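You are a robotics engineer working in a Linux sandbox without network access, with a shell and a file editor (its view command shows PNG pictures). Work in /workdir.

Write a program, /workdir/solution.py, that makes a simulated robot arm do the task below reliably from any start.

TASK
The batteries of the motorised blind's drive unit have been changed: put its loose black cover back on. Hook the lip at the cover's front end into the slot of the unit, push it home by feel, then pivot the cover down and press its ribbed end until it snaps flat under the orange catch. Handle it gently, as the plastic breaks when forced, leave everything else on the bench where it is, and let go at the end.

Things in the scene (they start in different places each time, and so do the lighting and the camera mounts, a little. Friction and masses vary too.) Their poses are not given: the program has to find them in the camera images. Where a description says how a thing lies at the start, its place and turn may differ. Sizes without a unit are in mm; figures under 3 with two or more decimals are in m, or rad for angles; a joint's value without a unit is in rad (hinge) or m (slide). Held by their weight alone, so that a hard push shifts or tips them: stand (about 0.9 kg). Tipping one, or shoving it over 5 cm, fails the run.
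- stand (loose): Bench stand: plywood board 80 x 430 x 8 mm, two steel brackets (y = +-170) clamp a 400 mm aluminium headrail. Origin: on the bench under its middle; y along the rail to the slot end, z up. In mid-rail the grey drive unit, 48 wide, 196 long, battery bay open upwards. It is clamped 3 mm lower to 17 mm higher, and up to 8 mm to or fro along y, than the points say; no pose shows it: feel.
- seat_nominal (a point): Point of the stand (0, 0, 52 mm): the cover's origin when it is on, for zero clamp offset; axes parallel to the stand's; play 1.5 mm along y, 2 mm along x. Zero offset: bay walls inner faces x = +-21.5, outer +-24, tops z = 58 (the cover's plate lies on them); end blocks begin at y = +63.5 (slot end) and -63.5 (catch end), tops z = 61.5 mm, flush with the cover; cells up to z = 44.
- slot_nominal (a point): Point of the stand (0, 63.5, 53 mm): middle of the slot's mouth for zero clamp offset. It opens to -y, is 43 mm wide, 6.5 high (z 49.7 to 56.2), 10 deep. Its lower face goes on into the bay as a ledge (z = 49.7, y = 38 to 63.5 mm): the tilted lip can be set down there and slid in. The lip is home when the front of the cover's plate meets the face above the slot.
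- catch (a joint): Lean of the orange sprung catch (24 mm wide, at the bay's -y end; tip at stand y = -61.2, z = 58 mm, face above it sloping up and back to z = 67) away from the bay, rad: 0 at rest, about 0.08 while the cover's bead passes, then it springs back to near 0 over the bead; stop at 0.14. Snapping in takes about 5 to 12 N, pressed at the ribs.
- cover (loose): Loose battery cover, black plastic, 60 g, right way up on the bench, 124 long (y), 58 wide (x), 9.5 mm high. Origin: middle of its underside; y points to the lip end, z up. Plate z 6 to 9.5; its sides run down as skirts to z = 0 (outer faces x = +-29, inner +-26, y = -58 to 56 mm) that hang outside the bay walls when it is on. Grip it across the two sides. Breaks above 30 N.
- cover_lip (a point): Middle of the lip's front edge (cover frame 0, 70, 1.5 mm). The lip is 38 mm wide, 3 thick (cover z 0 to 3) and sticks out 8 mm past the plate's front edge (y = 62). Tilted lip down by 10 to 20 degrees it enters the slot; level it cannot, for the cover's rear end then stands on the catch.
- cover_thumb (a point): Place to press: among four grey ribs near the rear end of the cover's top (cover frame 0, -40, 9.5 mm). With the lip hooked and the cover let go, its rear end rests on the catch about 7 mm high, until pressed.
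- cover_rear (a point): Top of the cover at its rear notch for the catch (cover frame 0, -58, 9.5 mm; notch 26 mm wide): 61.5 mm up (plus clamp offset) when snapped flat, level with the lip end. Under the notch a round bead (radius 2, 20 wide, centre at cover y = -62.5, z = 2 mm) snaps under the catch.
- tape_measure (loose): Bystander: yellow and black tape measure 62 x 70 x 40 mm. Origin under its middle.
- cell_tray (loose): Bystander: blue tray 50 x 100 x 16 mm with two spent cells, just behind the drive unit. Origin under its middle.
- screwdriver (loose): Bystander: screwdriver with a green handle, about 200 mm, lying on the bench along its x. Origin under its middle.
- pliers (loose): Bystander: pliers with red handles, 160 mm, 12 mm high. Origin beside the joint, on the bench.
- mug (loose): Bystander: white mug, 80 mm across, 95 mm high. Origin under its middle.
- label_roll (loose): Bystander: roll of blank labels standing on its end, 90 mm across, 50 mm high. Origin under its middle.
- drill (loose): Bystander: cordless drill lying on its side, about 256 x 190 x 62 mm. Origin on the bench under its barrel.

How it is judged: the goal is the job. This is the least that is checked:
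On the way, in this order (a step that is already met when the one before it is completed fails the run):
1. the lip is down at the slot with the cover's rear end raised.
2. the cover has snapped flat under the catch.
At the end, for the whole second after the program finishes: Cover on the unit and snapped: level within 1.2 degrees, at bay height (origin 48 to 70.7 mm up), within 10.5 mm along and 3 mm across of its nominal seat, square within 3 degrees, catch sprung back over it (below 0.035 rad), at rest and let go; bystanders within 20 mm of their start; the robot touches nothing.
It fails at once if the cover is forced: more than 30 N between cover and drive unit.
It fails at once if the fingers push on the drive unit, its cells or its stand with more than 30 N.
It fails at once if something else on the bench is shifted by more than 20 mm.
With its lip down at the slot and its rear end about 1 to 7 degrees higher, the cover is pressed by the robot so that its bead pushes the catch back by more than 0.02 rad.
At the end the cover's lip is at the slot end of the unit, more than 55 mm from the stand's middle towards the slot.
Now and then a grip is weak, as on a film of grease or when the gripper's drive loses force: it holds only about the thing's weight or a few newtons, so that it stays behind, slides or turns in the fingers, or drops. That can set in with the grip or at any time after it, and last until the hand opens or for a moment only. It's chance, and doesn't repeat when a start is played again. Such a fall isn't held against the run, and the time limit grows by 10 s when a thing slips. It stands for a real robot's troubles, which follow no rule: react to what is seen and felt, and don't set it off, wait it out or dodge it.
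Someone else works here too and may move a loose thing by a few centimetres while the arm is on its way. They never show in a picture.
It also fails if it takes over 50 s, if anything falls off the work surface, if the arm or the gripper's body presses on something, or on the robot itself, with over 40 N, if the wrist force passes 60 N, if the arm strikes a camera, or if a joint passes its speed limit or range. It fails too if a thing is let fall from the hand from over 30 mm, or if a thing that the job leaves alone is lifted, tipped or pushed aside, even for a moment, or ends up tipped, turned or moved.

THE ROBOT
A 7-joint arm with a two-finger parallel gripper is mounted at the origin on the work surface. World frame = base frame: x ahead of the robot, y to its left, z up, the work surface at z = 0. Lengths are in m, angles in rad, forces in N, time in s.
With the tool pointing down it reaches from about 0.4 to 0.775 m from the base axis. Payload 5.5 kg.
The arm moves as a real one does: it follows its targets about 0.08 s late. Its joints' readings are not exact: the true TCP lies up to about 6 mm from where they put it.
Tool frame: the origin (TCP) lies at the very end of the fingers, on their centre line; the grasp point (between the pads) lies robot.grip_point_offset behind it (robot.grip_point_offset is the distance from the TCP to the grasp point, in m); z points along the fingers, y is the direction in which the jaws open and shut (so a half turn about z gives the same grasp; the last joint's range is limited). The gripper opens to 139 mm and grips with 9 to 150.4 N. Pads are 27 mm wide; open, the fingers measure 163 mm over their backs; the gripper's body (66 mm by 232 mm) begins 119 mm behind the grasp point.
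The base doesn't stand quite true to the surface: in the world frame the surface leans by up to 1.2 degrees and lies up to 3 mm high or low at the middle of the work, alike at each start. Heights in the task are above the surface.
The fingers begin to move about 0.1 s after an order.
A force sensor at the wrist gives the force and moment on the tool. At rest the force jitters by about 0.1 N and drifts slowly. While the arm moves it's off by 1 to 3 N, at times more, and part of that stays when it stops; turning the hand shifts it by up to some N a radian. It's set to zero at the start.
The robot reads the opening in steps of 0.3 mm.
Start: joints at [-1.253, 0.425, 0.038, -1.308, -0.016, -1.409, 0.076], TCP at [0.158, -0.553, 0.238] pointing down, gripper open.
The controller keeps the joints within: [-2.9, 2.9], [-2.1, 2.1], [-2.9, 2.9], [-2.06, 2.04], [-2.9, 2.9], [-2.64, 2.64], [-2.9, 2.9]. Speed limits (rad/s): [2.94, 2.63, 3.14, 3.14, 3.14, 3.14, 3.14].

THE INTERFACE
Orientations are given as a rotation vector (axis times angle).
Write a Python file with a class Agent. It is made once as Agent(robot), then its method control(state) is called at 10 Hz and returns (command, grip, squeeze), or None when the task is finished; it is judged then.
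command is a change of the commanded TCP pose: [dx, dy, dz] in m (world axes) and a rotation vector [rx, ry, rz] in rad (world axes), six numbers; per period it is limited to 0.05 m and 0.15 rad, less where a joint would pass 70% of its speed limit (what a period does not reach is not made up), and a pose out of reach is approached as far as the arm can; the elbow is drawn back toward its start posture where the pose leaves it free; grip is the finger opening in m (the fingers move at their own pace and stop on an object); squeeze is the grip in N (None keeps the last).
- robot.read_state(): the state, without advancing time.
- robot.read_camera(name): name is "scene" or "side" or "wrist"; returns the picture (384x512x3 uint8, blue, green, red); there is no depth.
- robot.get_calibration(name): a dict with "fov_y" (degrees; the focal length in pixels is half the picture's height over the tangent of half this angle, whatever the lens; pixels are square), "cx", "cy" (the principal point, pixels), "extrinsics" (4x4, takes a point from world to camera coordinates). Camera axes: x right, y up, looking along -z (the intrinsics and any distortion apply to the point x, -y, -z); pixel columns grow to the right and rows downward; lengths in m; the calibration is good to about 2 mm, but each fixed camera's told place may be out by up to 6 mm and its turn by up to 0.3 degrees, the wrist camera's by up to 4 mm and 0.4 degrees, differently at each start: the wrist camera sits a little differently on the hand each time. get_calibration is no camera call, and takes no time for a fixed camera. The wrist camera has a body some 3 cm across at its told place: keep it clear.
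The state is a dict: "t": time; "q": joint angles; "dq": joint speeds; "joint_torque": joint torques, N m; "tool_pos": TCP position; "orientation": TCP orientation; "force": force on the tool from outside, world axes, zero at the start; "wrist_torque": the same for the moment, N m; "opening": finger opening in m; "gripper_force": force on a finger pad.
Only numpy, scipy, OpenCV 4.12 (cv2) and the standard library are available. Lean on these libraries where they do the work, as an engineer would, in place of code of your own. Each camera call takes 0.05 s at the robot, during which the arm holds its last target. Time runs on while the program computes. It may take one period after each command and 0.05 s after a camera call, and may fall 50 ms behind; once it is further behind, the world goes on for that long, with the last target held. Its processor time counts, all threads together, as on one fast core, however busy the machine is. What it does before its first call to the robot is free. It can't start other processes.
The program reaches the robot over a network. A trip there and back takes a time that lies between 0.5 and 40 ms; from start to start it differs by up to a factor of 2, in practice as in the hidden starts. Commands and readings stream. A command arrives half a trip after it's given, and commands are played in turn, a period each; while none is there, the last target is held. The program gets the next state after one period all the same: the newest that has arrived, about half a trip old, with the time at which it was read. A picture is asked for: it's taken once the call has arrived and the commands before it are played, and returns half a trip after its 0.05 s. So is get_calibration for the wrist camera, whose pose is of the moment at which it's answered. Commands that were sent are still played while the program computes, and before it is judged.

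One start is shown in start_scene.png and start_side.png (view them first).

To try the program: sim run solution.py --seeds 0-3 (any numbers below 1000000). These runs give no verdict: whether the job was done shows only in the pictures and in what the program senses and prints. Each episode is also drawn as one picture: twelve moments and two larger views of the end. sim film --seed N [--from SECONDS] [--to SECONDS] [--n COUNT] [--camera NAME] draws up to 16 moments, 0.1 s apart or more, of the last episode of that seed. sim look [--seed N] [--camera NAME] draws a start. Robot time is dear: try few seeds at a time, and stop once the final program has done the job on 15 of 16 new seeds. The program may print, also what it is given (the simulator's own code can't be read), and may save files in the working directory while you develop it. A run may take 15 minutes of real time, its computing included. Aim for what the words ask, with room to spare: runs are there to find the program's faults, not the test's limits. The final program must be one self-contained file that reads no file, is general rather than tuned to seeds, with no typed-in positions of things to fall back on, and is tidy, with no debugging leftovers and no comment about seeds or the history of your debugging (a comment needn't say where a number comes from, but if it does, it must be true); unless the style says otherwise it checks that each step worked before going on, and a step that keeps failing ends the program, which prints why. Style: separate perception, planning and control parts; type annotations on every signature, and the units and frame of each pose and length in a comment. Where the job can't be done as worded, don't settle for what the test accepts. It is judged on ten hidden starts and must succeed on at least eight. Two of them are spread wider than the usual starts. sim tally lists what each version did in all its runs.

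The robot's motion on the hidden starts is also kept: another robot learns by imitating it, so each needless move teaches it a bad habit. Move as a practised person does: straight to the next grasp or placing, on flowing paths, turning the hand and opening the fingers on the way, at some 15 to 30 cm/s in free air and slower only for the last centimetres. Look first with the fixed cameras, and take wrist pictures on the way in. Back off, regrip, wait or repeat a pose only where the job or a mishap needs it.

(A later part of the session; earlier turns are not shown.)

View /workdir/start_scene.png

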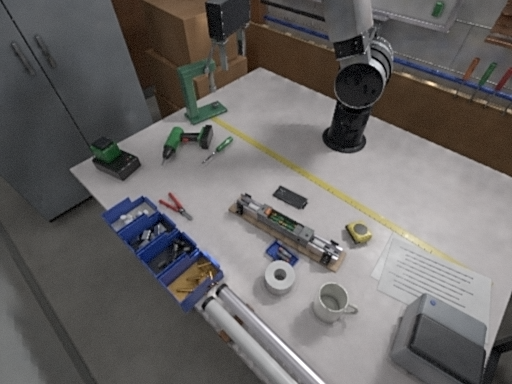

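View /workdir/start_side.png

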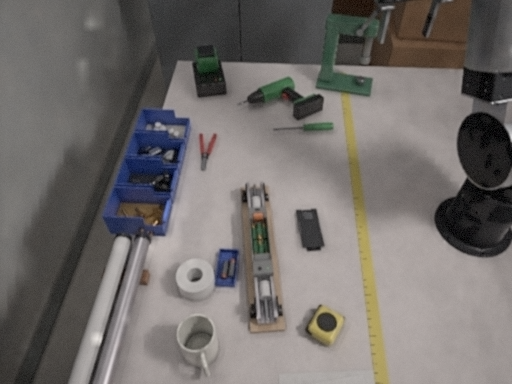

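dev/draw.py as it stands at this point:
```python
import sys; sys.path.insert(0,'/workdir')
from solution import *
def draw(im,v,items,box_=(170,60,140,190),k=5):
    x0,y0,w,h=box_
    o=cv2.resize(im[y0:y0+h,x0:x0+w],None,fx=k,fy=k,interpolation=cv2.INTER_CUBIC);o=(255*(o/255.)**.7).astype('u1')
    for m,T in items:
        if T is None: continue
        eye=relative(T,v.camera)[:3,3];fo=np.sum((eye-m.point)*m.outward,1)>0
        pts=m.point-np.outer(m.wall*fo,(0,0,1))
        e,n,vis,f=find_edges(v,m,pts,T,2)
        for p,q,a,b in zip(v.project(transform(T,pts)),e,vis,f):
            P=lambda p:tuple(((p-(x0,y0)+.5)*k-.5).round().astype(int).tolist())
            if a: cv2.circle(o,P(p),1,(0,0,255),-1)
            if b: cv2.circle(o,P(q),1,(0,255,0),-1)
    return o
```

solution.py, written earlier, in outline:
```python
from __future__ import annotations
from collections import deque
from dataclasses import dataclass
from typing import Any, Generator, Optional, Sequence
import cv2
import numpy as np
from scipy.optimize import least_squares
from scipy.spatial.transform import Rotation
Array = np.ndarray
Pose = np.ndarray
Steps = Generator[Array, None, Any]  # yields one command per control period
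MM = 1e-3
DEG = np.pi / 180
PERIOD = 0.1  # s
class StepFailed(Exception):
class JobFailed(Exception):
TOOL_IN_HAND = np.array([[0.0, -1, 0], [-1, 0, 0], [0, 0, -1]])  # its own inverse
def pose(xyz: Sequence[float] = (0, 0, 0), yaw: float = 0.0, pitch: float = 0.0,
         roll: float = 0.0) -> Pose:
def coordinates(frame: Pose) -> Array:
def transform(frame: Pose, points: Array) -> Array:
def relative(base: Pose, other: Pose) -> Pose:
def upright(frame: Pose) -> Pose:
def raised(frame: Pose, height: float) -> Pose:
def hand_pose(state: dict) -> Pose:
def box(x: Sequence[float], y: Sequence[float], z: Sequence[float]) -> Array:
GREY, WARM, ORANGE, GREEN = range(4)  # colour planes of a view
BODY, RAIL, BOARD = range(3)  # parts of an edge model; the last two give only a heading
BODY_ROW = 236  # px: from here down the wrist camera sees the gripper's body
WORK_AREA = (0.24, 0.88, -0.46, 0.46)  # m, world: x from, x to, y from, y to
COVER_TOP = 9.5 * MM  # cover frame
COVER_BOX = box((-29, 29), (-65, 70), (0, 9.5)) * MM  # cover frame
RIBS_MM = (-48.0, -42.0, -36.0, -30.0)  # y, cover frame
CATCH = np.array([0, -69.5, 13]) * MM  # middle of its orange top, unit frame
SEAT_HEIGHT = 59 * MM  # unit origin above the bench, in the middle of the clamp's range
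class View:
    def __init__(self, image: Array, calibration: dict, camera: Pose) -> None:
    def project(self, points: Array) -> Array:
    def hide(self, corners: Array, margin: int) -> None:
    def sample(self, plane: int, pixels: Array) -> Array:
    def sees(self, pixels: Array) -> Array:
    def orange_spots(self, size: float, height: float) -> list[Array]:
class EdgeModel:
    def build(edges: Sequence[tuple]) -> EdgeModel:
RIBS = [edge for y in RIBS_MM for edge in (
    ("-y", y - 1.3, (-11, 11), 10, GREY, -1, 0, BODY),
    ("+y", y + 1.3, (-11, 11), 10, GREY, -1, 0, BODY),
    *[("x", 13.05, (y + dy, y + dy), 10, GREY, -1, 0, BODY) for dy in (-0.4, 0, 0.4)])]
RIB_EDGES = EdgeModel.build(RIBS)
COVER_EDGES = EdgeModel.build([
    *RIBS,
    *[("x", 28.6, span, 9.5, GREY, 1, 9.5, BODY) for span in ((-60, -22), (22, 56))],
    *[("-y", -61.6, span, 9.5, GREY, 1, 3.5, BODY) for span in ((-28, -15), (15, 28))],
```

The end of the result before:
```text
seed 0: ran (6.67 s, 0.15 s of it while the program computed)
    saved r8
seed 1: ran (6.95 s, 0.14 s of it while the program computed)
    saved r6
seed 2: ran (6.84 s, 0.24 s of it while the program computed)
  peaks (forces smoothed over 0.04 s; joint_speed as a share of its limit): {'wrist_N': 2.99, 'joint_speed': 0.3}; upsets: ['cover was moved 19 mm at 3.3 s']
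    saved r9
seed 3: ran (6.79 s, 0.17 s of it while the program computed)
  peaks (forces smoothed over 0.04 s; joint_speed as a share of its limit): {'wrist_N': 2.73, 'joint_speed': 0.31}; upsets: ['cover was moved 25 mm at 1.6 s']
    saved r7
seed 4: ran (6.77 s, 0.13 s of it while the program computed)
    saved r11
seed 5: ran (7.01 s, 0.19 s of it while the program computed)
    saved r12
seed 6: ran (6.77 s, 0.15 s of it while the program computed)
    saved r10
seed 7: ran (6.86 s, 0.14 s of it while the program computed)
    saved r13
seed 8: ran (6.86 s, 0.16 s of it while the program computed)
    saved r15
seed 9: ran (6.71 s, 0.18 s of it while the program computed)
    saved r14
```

```bash
cd /workdir; cat > dev/gte.py <<'E'
from draw import *
import solution as S, pickle
np.set_printoptions(precision=2,suppress=True,linewidth=170)
FULL=EdgeModel.build([("x",24,(-97,-65),9.5,WARM,1,0,0),*[("-y",-98,s,9.5,GREY,1,0,0) for s in((-21,-15),(15,21))],
 ("x",6,(-92,-86),9.5,GREY,1,0,0),("-y",-92,(-5,5),9.5,GREY,1,0,0),("+y",-86.3,(-5,5),9.5,GREY,1,0,0),("x",12.7,(-74,-65),14,WARM,-1,0,0),("-y",-75.5,(-10,10),14,WARM,-1,0,0)])
O=[]
for r in (8,6,9,7,11,12,10,13,15,14):
    L=pickle.load(open(f'dev/r{r}.pkl','rb'));U0=L['ev'][0][3]
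    P=[p for p in L['pics'] if p['cal']['fov_y']>69];V=[View(p['im'],p['cal'],p['cam']) for p in P]
    for v in V: v.clear[236:]=0
    U=locate_unit(V[0],U0)
    row=[]
    for p,v in list(zip(P,V))[1:]:
        px=plane_pixels(v,U@pose((0,0,.0095)),(.035,.11),.0004)
        im=cv2.remap(p['im'],px.astype('f4'),None,cv2.INTER_CUBIC)[:,::-1];im=np.ascontiguousarray(255*(im/255.)**.7).astype('u1')
        for x in (-24,0,24):
            for y in (-98,-63.5,0,63.5,98): cv2.circle(im,(int(round(88+x*2.5)),int(round(275+y*2.5))),1,(0,0,255),-1)
        row.append(im)
    O.append(np.vstack(row));print(r,coordinates(U)*[1e3,1e3,1e3,57.3,57.3,57.3])
cv2.imwrite('dev/a.png',np.hstack(O))
E
python3 dev/gte.py
```

View /workdir/dev/a.png

```text
8 [627.01 -52.61  65.29  -3.66  -0.06  -0.07]
6 [627.86  52.86  55.14  10.33   0.02  -0.05]
9 [646.97 -39.61  58.16  -9.93  -0.01   0.01]
7 [536.32  52.77  60.2    1.77  -0.17   0.01]
11 [646.2  -37.39  56.98  -9.46   0.15  -0.  ]
12 [591.18  79.54  68.7   -4.49  -0.07  -0.04]
10 [678.51 -68.12  62.9    8.54  -0.01  -0.06]
13 [674.8  -13.65  69.71   8.06  -0.1    0.04]
15 [652.1   20.91  62.16   6.51   0.22  -0.06]
14 [641.41 -65.01  57.62   6.22  -0.21  -0.05]
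```

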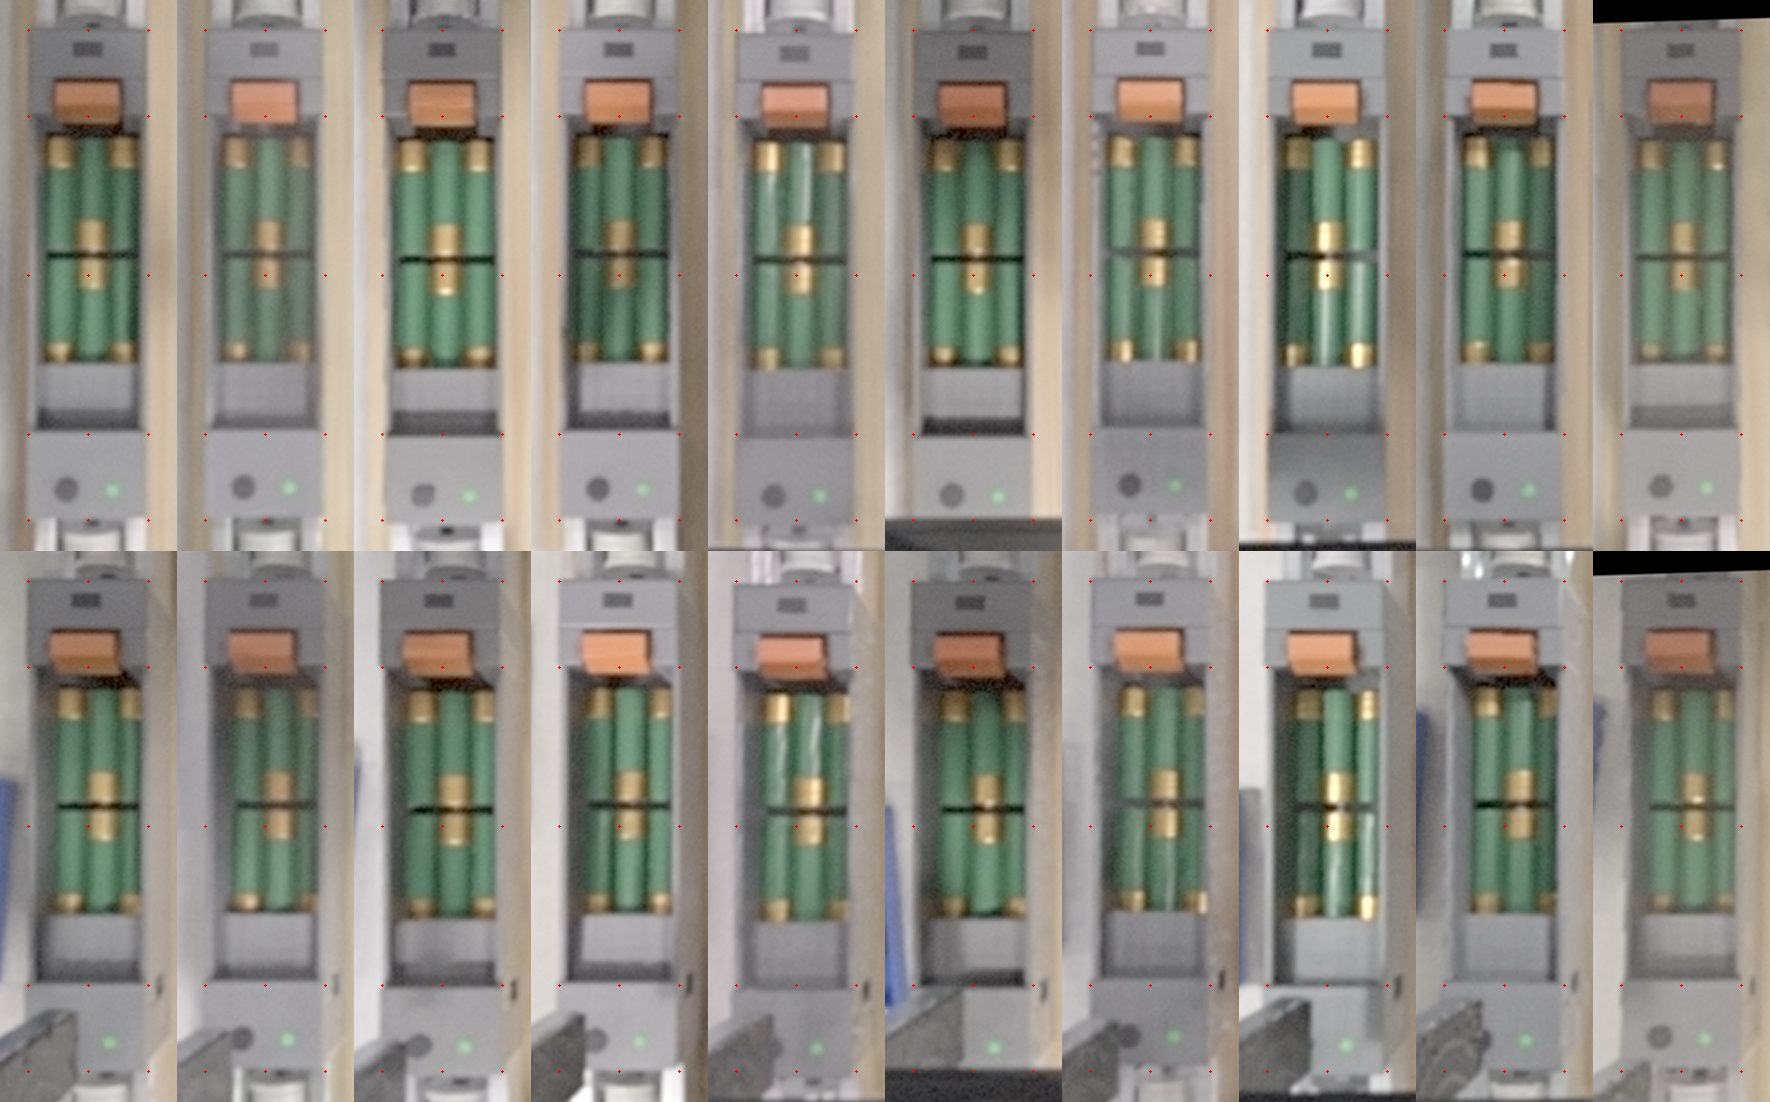

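```bash
cd /workdir; cat > dev/gte.py <<'E'
from draw import *
import solution as S, pickle
np.set_printoptions(precision=2,suppress=True,linewidth=170)
def tri(V,px):
    rs=[v.to_camera[:3,:3].T@np.r_[(p-v.centre)/v.focal,1] for v,p in zip(V,px)];A=[np.eye(3)-np.outer(r,r)/(r@r) for r in rs]
    return np.linalg.solve(sum(A),sum(a@v.camera[:3,3] for a,v in zip(A,V)))
def cen(v,U,c,half,pl,sg):
    for it in range(2):
        px=plane_pixels(v,U@pose(c),half,.0002);w=v.sample(pl,px)*sg;w=w-np.percentile(w,25);w=np.clip(w-.4*w.max(),0,None)
        m=(px*w[...,None]).sum((0,1))/w.sum()
        X,Y=np.meshgrid(*[np.arange(-round(h/.0002),round(h/.0002)+1)*.0002 for h in half]);c=c+np.array([(X*w).sum(),(Y*w).sum(),0])/w.sum()
    return m
E=[]
for r in (8,6,9,7,11,12,10,13,15,14):
    L=pickle.load(open(f'dev/r{r}.pkl','rb'));U0=L['ev'][0][3]
    P=[p for p in L['pics'] if p['cal']['fov_y']>69];V=[View(p['im'],p['cal'],p['cam']) for p in P]
    for v in V: v.clear[236:]=0
    h=hand_pose(P[0]['st']);V[0].hide(transform(h,COVER_BOX),3);V[0].clear[205:]=0
    U=locate_unit(V[0],U0);f=fit_edges(V[0],UNIT_EDGES,U,(5,5,8,3,.3,.3),(2,))
    led=tri(V[1:],[cen(v,U,np.array([-.0095,.087,.0095]),(.006,.006),GREEN,1) for v in V[1:]])
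    pa=tri(V[1:],[cen(v,U,np.array([0,-.089,.0095]),(.011,.006),GREY,-1) for v in V[1:]])
    e=np.r_[transform(np.linalg.inv(U),led),transform(np.linalg.inv(U),pa)]*1e3;E.append(e);print(r,e,round(f.support,2))
print(np.mean(E,0),np.std(E,0))
for r in range(6):
    L=pickle.load(open(f'dev/r{r}.pkl','rb'));P=[p for p in L['pics'] if p['cal']['fov_y']>69]
    out=[]
    for k in (1,2):
        p=P[k];M=np.array([[-1,0,0,-.0173],[0,-.9798,.2,-.0714],[0,.2,.9798,.2412],[0,0,0,1]]);M[:3,:3]=Rotation.from_matrix(M[:3,:3]@np.eye(3)).as_matrix()
        M=relative(hand_pose(p['st']),p['cam']);M[:3,3]=-.0173,-.0714,.2412
        if k==1:M0=M
        v=View(p['im'],p['cal'],M0);v.clear[190:]=0
        sc,g=match_ribs(v,pose((0,0,-.001)),.015,0)
        for m in (RIB_EDGES,COVER_EDGES):
            f=fit_edges(v,m,g,(5,5,5,1,.1,.1),(3,2));out.append(np.r_[_c[:4]*[1e3,1e3,1e3,57.3],f.support] if (_c:=coordinates(f.pose)) is not None else 0)
    print(r,round(sc,2),*out)
E
python3 dev/gte.py
```

```text
8 [ -9.86  84.61  14.44   0.34 -89.83  11.01] 0.98
6 [ -9.69  84.25  13.1    0.93 -90.45   8.87] 0.98
9 [-11.62  86.04  16.87  -0.16 -88.42  14.37] 0.93
7 [ -9.52  84.37  13.6   -0.15 -89.54  11.9 ] 1.0
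11 [ -9.55  87.02  15.53   0.39 -87.09  13.77] 0.99
12 [-10.41  86.51  15.87   0.29 -88.34  12.4 ] 0.96
10 [ -9.24  83.41  11.55   0.15 -90.71   9.73] 0.93
13 [ -9.73  85.24  16.17  -0.26 -88.68  13.37] 0.96
15 [-11.47  85.1   14.72   0.21 -89.19  12.46] 0.89
14 [ -9.52  84.09  10.98   0.58 -90.89   7.37] 0.98
[-10.06  85.07  14.28   0.23 -89.31  11.53] [0.8  1.09 1.86 0.35 1.15 2.15]
0 0.87 [-0.65 -1.   -0.29  0.27  1.  ] [-0.55 -1.15  0.78  0.2   1.  ] [-0.61 -1.   -0.4   0.23  1.  ] [-0.44 -1.   -0.34  0.13  0.98]
1 0.57 [-0.29 -1.74 -1.47 -0.27  1.  ] [-0.56 -1.92 -0.38  0.03  1.  ] [-0.43 -1.77 -1.76 -0.02  1.  ] [-0.54 -1.79 -1.74  0.14  0.99]
2 0.89 [ 0.2  -1.38 -3.48  0.21  1.  ] [ 0.14 -1.37 -3.2   0.38  1.  ] [ 0.14 -1.51 -3.1   0.23  1.  ] [ 0.19 -1.37 -3.85  0.38  1.  ]
3 0.9 [-4.65  0.51  3.32  0.32  0.77] [-3.88  0.6   2.73  0.42  0.73] [0.33 0.43 2.78 0.18 1.  ] [0.29 0.59 1.69 0.2  0.98]
4 0.71 [ 2.83 -1.78  1.59 -0.19  1.  ] [ 2.94 -1.69  0.85 -0.09  1.  ] [ 2.94 -1.69  0.91 -0.17  1.  ] [ 3.14 -1.58  0.06 -0.25  0.98]
5 0.87 [-0.61 -0.82 -2.91 -0.1   1.  ] [-0.69 -1.13 -0.78 -0.17  1.  ] [-0.51 -1.08 -2.59 -0.2   1.  ] [-0.53 -1.   -3.12  0.02  1.  ]
```

```bash
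cd /workdir; cat > dev/gt2.py <<'E'
exec(open('dev/gte.py').read().split('E=[]')[0])
D=[]
for r in (8,6,9,7,11,12,10,13,15,14):
    L=pickle.load(open(f'dev/r{r}.pkl','rb'));U0=L['ev'][0][3]
    P=[p for p in L['pics'] if p['cal']['fov_y']>69];V=[View(p['im'],p['cal'],p['cam']) for p in P]
    for v in V: v.clear[236:]=0
    h=hand_pose(P[0]['st']);V[0].hide(transform(h,COVER_BOX),3);V[0].clear[205:]=0
    U=locate_unit(V[0],U0)
    led=tri(V[1:],[cen(v,U,np.array([-.0095,.087,.0095]),(.006,.006),GREEN,1) for v in V[1:]])
    pa=tri(V[1:],[cen(v,U,np.array([0,-.089,.0095]),(.011,.006),GREY,-1) for v in V[1:]])
    D.append((V[0],U0,led,pa,P[0]['im']))
body=[("x",23.85,(-97,-65),9.5,WARM,1,0,0),*[("-y",-98,s,9.5,GREY,1,0,0) for s in((-21,-15),(15,21))],
 ("x",6,(-92,-86),9.5,GREY,1,0,0),("-y",-92,(-5,5),9.5,GREY,1,0,0),("+y",-86.3,(-5,5),9.5,GREY,1,0,0),("x",12.6,(-74,-65),14,WARM,-1,0,0),("-y",-75.5,(-10,10),14,WARM,-1,0,0)]
def parts(z,g): return dict(ri=[("x",14.9*(290+9.5-z)/306.5,(-190,-104),z,GREY,1,0,g)],ro=[("x",23.05*(290+9.5-z)/306.5,(-145,-104),z,WARM,1,0,g)],rb=[("x",23.05*(290+9.5-z)/306.5,(-185,-162),z,GREY,-1,0,g)],b=[("x",40,(-135,60),-52,WARM,-1,8,2)],b2=[("x",40,(-210,-192),-52,WARM,-1,8,2)])
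for z,g in((-7,1),(-7,0),(-3,0),(0,0),(3,0)):
  for use in ('ri ro b','ri ro','ri ro b b2','ri ro rb','ri ro rb b b2','ro b b2'):
    pp=parts(z,g);S.UNIT_EDGES=EdgeModel.build(body+sum((pp[k] for k in use.split()),[]));E=[]
    for v,U0,led,pa,_ in D:
        U=locate_unit(v,U0);a,b=(transform(np.linalg.inv(U),p)*1e3 for p in(led,pa));E.append([(a[0]+10)*.83+.17*b[0],b[2]-9.5])
    E=np.array(E);print(z,g,'%-14s'%use,E[:,0],'%.2f %.2f | z %.1f %.1f'%(E[:,0].mean(),E[:,0].std(),E[:,1].mean(),E[:,1].std()))
S.UNIT_EDGES=UNIT_EDGES
cv2.imwrite('dev/a.png',np.hstack([draw(D[i][4],D[i][0],[(UNIT_EDGES,locate_unit(*D[i][:2]))],(200,20,80,180),6) for i in (2,8,6,7)]))
E
python3 dev/gt2.py
```

View /workdir/dev/a.png

```text
-7 1 ri ro b        [ 0.37  0.54 -1.17  0.53  0.63 -0.2   0.8   0.39 -0.92  0.55] 0.15 0.65 | z 0.2 2.1
-7 1 ri ro          [ 0.66  0.77 -0.99  0.71  0.94 -0.14  0.85  0.63 -0.87  0.14] 0.27 0.68 | z 0.3 2.1
-7 1 ri ro b b2     [ 0.61  0.72 -0.46  0.57  0.64  0.07  0.83  0.24 -1.04  0.5 ] 0.27 0.57 | z 0.3 2.1
-7 1 ri ro rb       [ 0.53  0.69 -0.57  0.74  0.73 -0.05  1.02  0.43 -0.74  0.34] 0.31 0.56 | z -0.3 1.9
-7 1 ri ro rb b b2  [ 0.54  0.72 -0.28  0.58  0.61  0.09  0.96  0.21 -0.98  0.6 ] 0.30 0.54 | z -0.3 2.0
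-7 1 ro b b2        [ 0.18  0.55 -0.38  0.37  0.52  0.21  0.84  0.04 -0.91  0.43] 0.19 0.48 | z 1.1 1.9
-7 0 ri ro b        [ 0.35  0.9  -0.94  0.64  0.42  0.03  0.79  0.46 -0.81  0.68] 0.25 0.61 | z 0.2 2.0
-7 0 ri ro          [ 0.71  1.11 -0.79  0.77  0.58  0.15  0.85  0.64 -0.62  0.52] 0.39 0.60 | z 0.2 2.0
-7 0 ri ro b b2     [ 0.53  0.82 -0.46  0.55  0.55  0.15  0.86  0.31 -0.91  0.53] 0.29 0.54 | z 0.2 2.0
-7 0 ri ro rb       [ 0.53  1.06 -0.52  0.8   0.52  0.12  1.03  0.43 -0.51  0.71] 0.42 0.54 | z -0.3 1.9
-7 0 ri ro rb b b2  [ 0.46  0.81 -0.28  0.59  0.53  0.14  0.95  0.25 -0.73  0.58] 0.33 0.48 | z -0.3 1.9
-7 0 ro b b2        [ 0.19  0.68 -0.32  0.4   0.57  0.28  0.82  0.02 -0.83  0.41] 0.22 0.47 | z 1.0 1.9
-3 0 ri ro b        [ 0.41  0.74 -1.18  0.51  0.08 -0.16  0.63  0.21 -1.15  0.62] 0.07 0.67 | z 0.3 2.2
-3 0 ri ro          [ 0.7   0.88 -0.97  0.58  0.19 -0.09  0.58  0.4  -1.02  0.31] 0.15 0.63 | z 0.3 2.2
-3 0 ri ro b b2     [ 0.68  0.77 -0.42  0.55  0.33  0.07  0.88  0.18 -1.13  0.52] 0.24 0.58 | z 0.2 2.2
-3 0 ri ro rb       [ 0.55  0.82 -0.67  0.63  0.19 -0.03  0.82  0.3  -0.87  0.69] 0.24 0.57 | z -0.3 2.0
-3 0 ri ro rb b b2  [ 0.6   0.76 -0.18  0.57  0.32  0.08  0.99  0.18 -1.03  0.69] 0.30 0.55 | z -0.3 2.0
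-3 0 ro b b2        [ 0.16  0.59 -0.36  0.27  0.53  0.21  0.85  0.03 -0.98  0.47] 0.18 0.50 | z 1.2 2.0
0 0 ri ro b        [ 0.4   0.54 -1.27  0.31 -0.22 -0.33  0.52  0.07 -1.43  0.54] -0.09 0.70 | z 0.3 2.4
0 0 ri ro          [ 0.65  0.64 -1.08  0.39 -0.15 -0.28  0.45  0.3  -1.29  0.24] -0.01 0.65 | z 0.3 2.3
0 0 ri ro b b2     [ 0.73  0.73 -0.7   0.43  0.22  0.03  0.91  0.2  -1.21  0.5 ] 0.18 0.64 | z 0.1 2.3
0 0 ri ro rb       [ 0.54  0.53 -0.8   0.39 -0.04 -0.21  0.67  0.26 -1.25  0.67] 0.07 0.62 | z -0.2 2.1
0 0 ri ro rb b b2  [ 0.63  0.75 -0.23  0.42  0.29  0.04  0.95  0.25 -1.16  0.75] 0.27 0.59 | z -0.3 2.1
0 0 ro b b2        [ 0.16  0.5  -0.41  0.14  0.39  0.15  0.81  0.06 -0.91  0.4 ] 0.13 0.46 | z 1.4 2.1
3 0 ri ro b        [ 0.35  0.3  -1.29  0.11 -0.51 -0.44  0.24 -0.05 -1.89  0.42] -0.28 0.74 | z 0.4 2.3
3 0 ri ro          [ 0.67  0.33 -1.17  0.19 -0.45 -0.43  0.09  0.14 -1.78  0.12] -0.23 0.71 | z 0.3 2.2
3 0 ri ro b b2     [ 0.87  0.75 -0.61  0.39  0.1   0.01  0.86  0.25 -1.4   0.48] 0.17 0.68 | z 0.1 2.3
3 0 ri ro rb       [ 0.57  0.45 -0.83  0.16 -0.28 -0.25  0.32  0.15 -1.41  0.6 ] -0.05 0.62 | z -0.2 2.1
3 0 ri ro rb b b2  [ 0.77  0.83 -0.3   0.34  0.14  0.08  0.92  0.27 -1.14  0.77] 0.27 0.60 | z -0.5 2.1
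3 0 ro b b2        [-0.02  0.44 -0.5   0.07  0.23  0.05  0.75  0.02 -1.06  0.42] 0.04 0.49 | z 1.8 2.1
```

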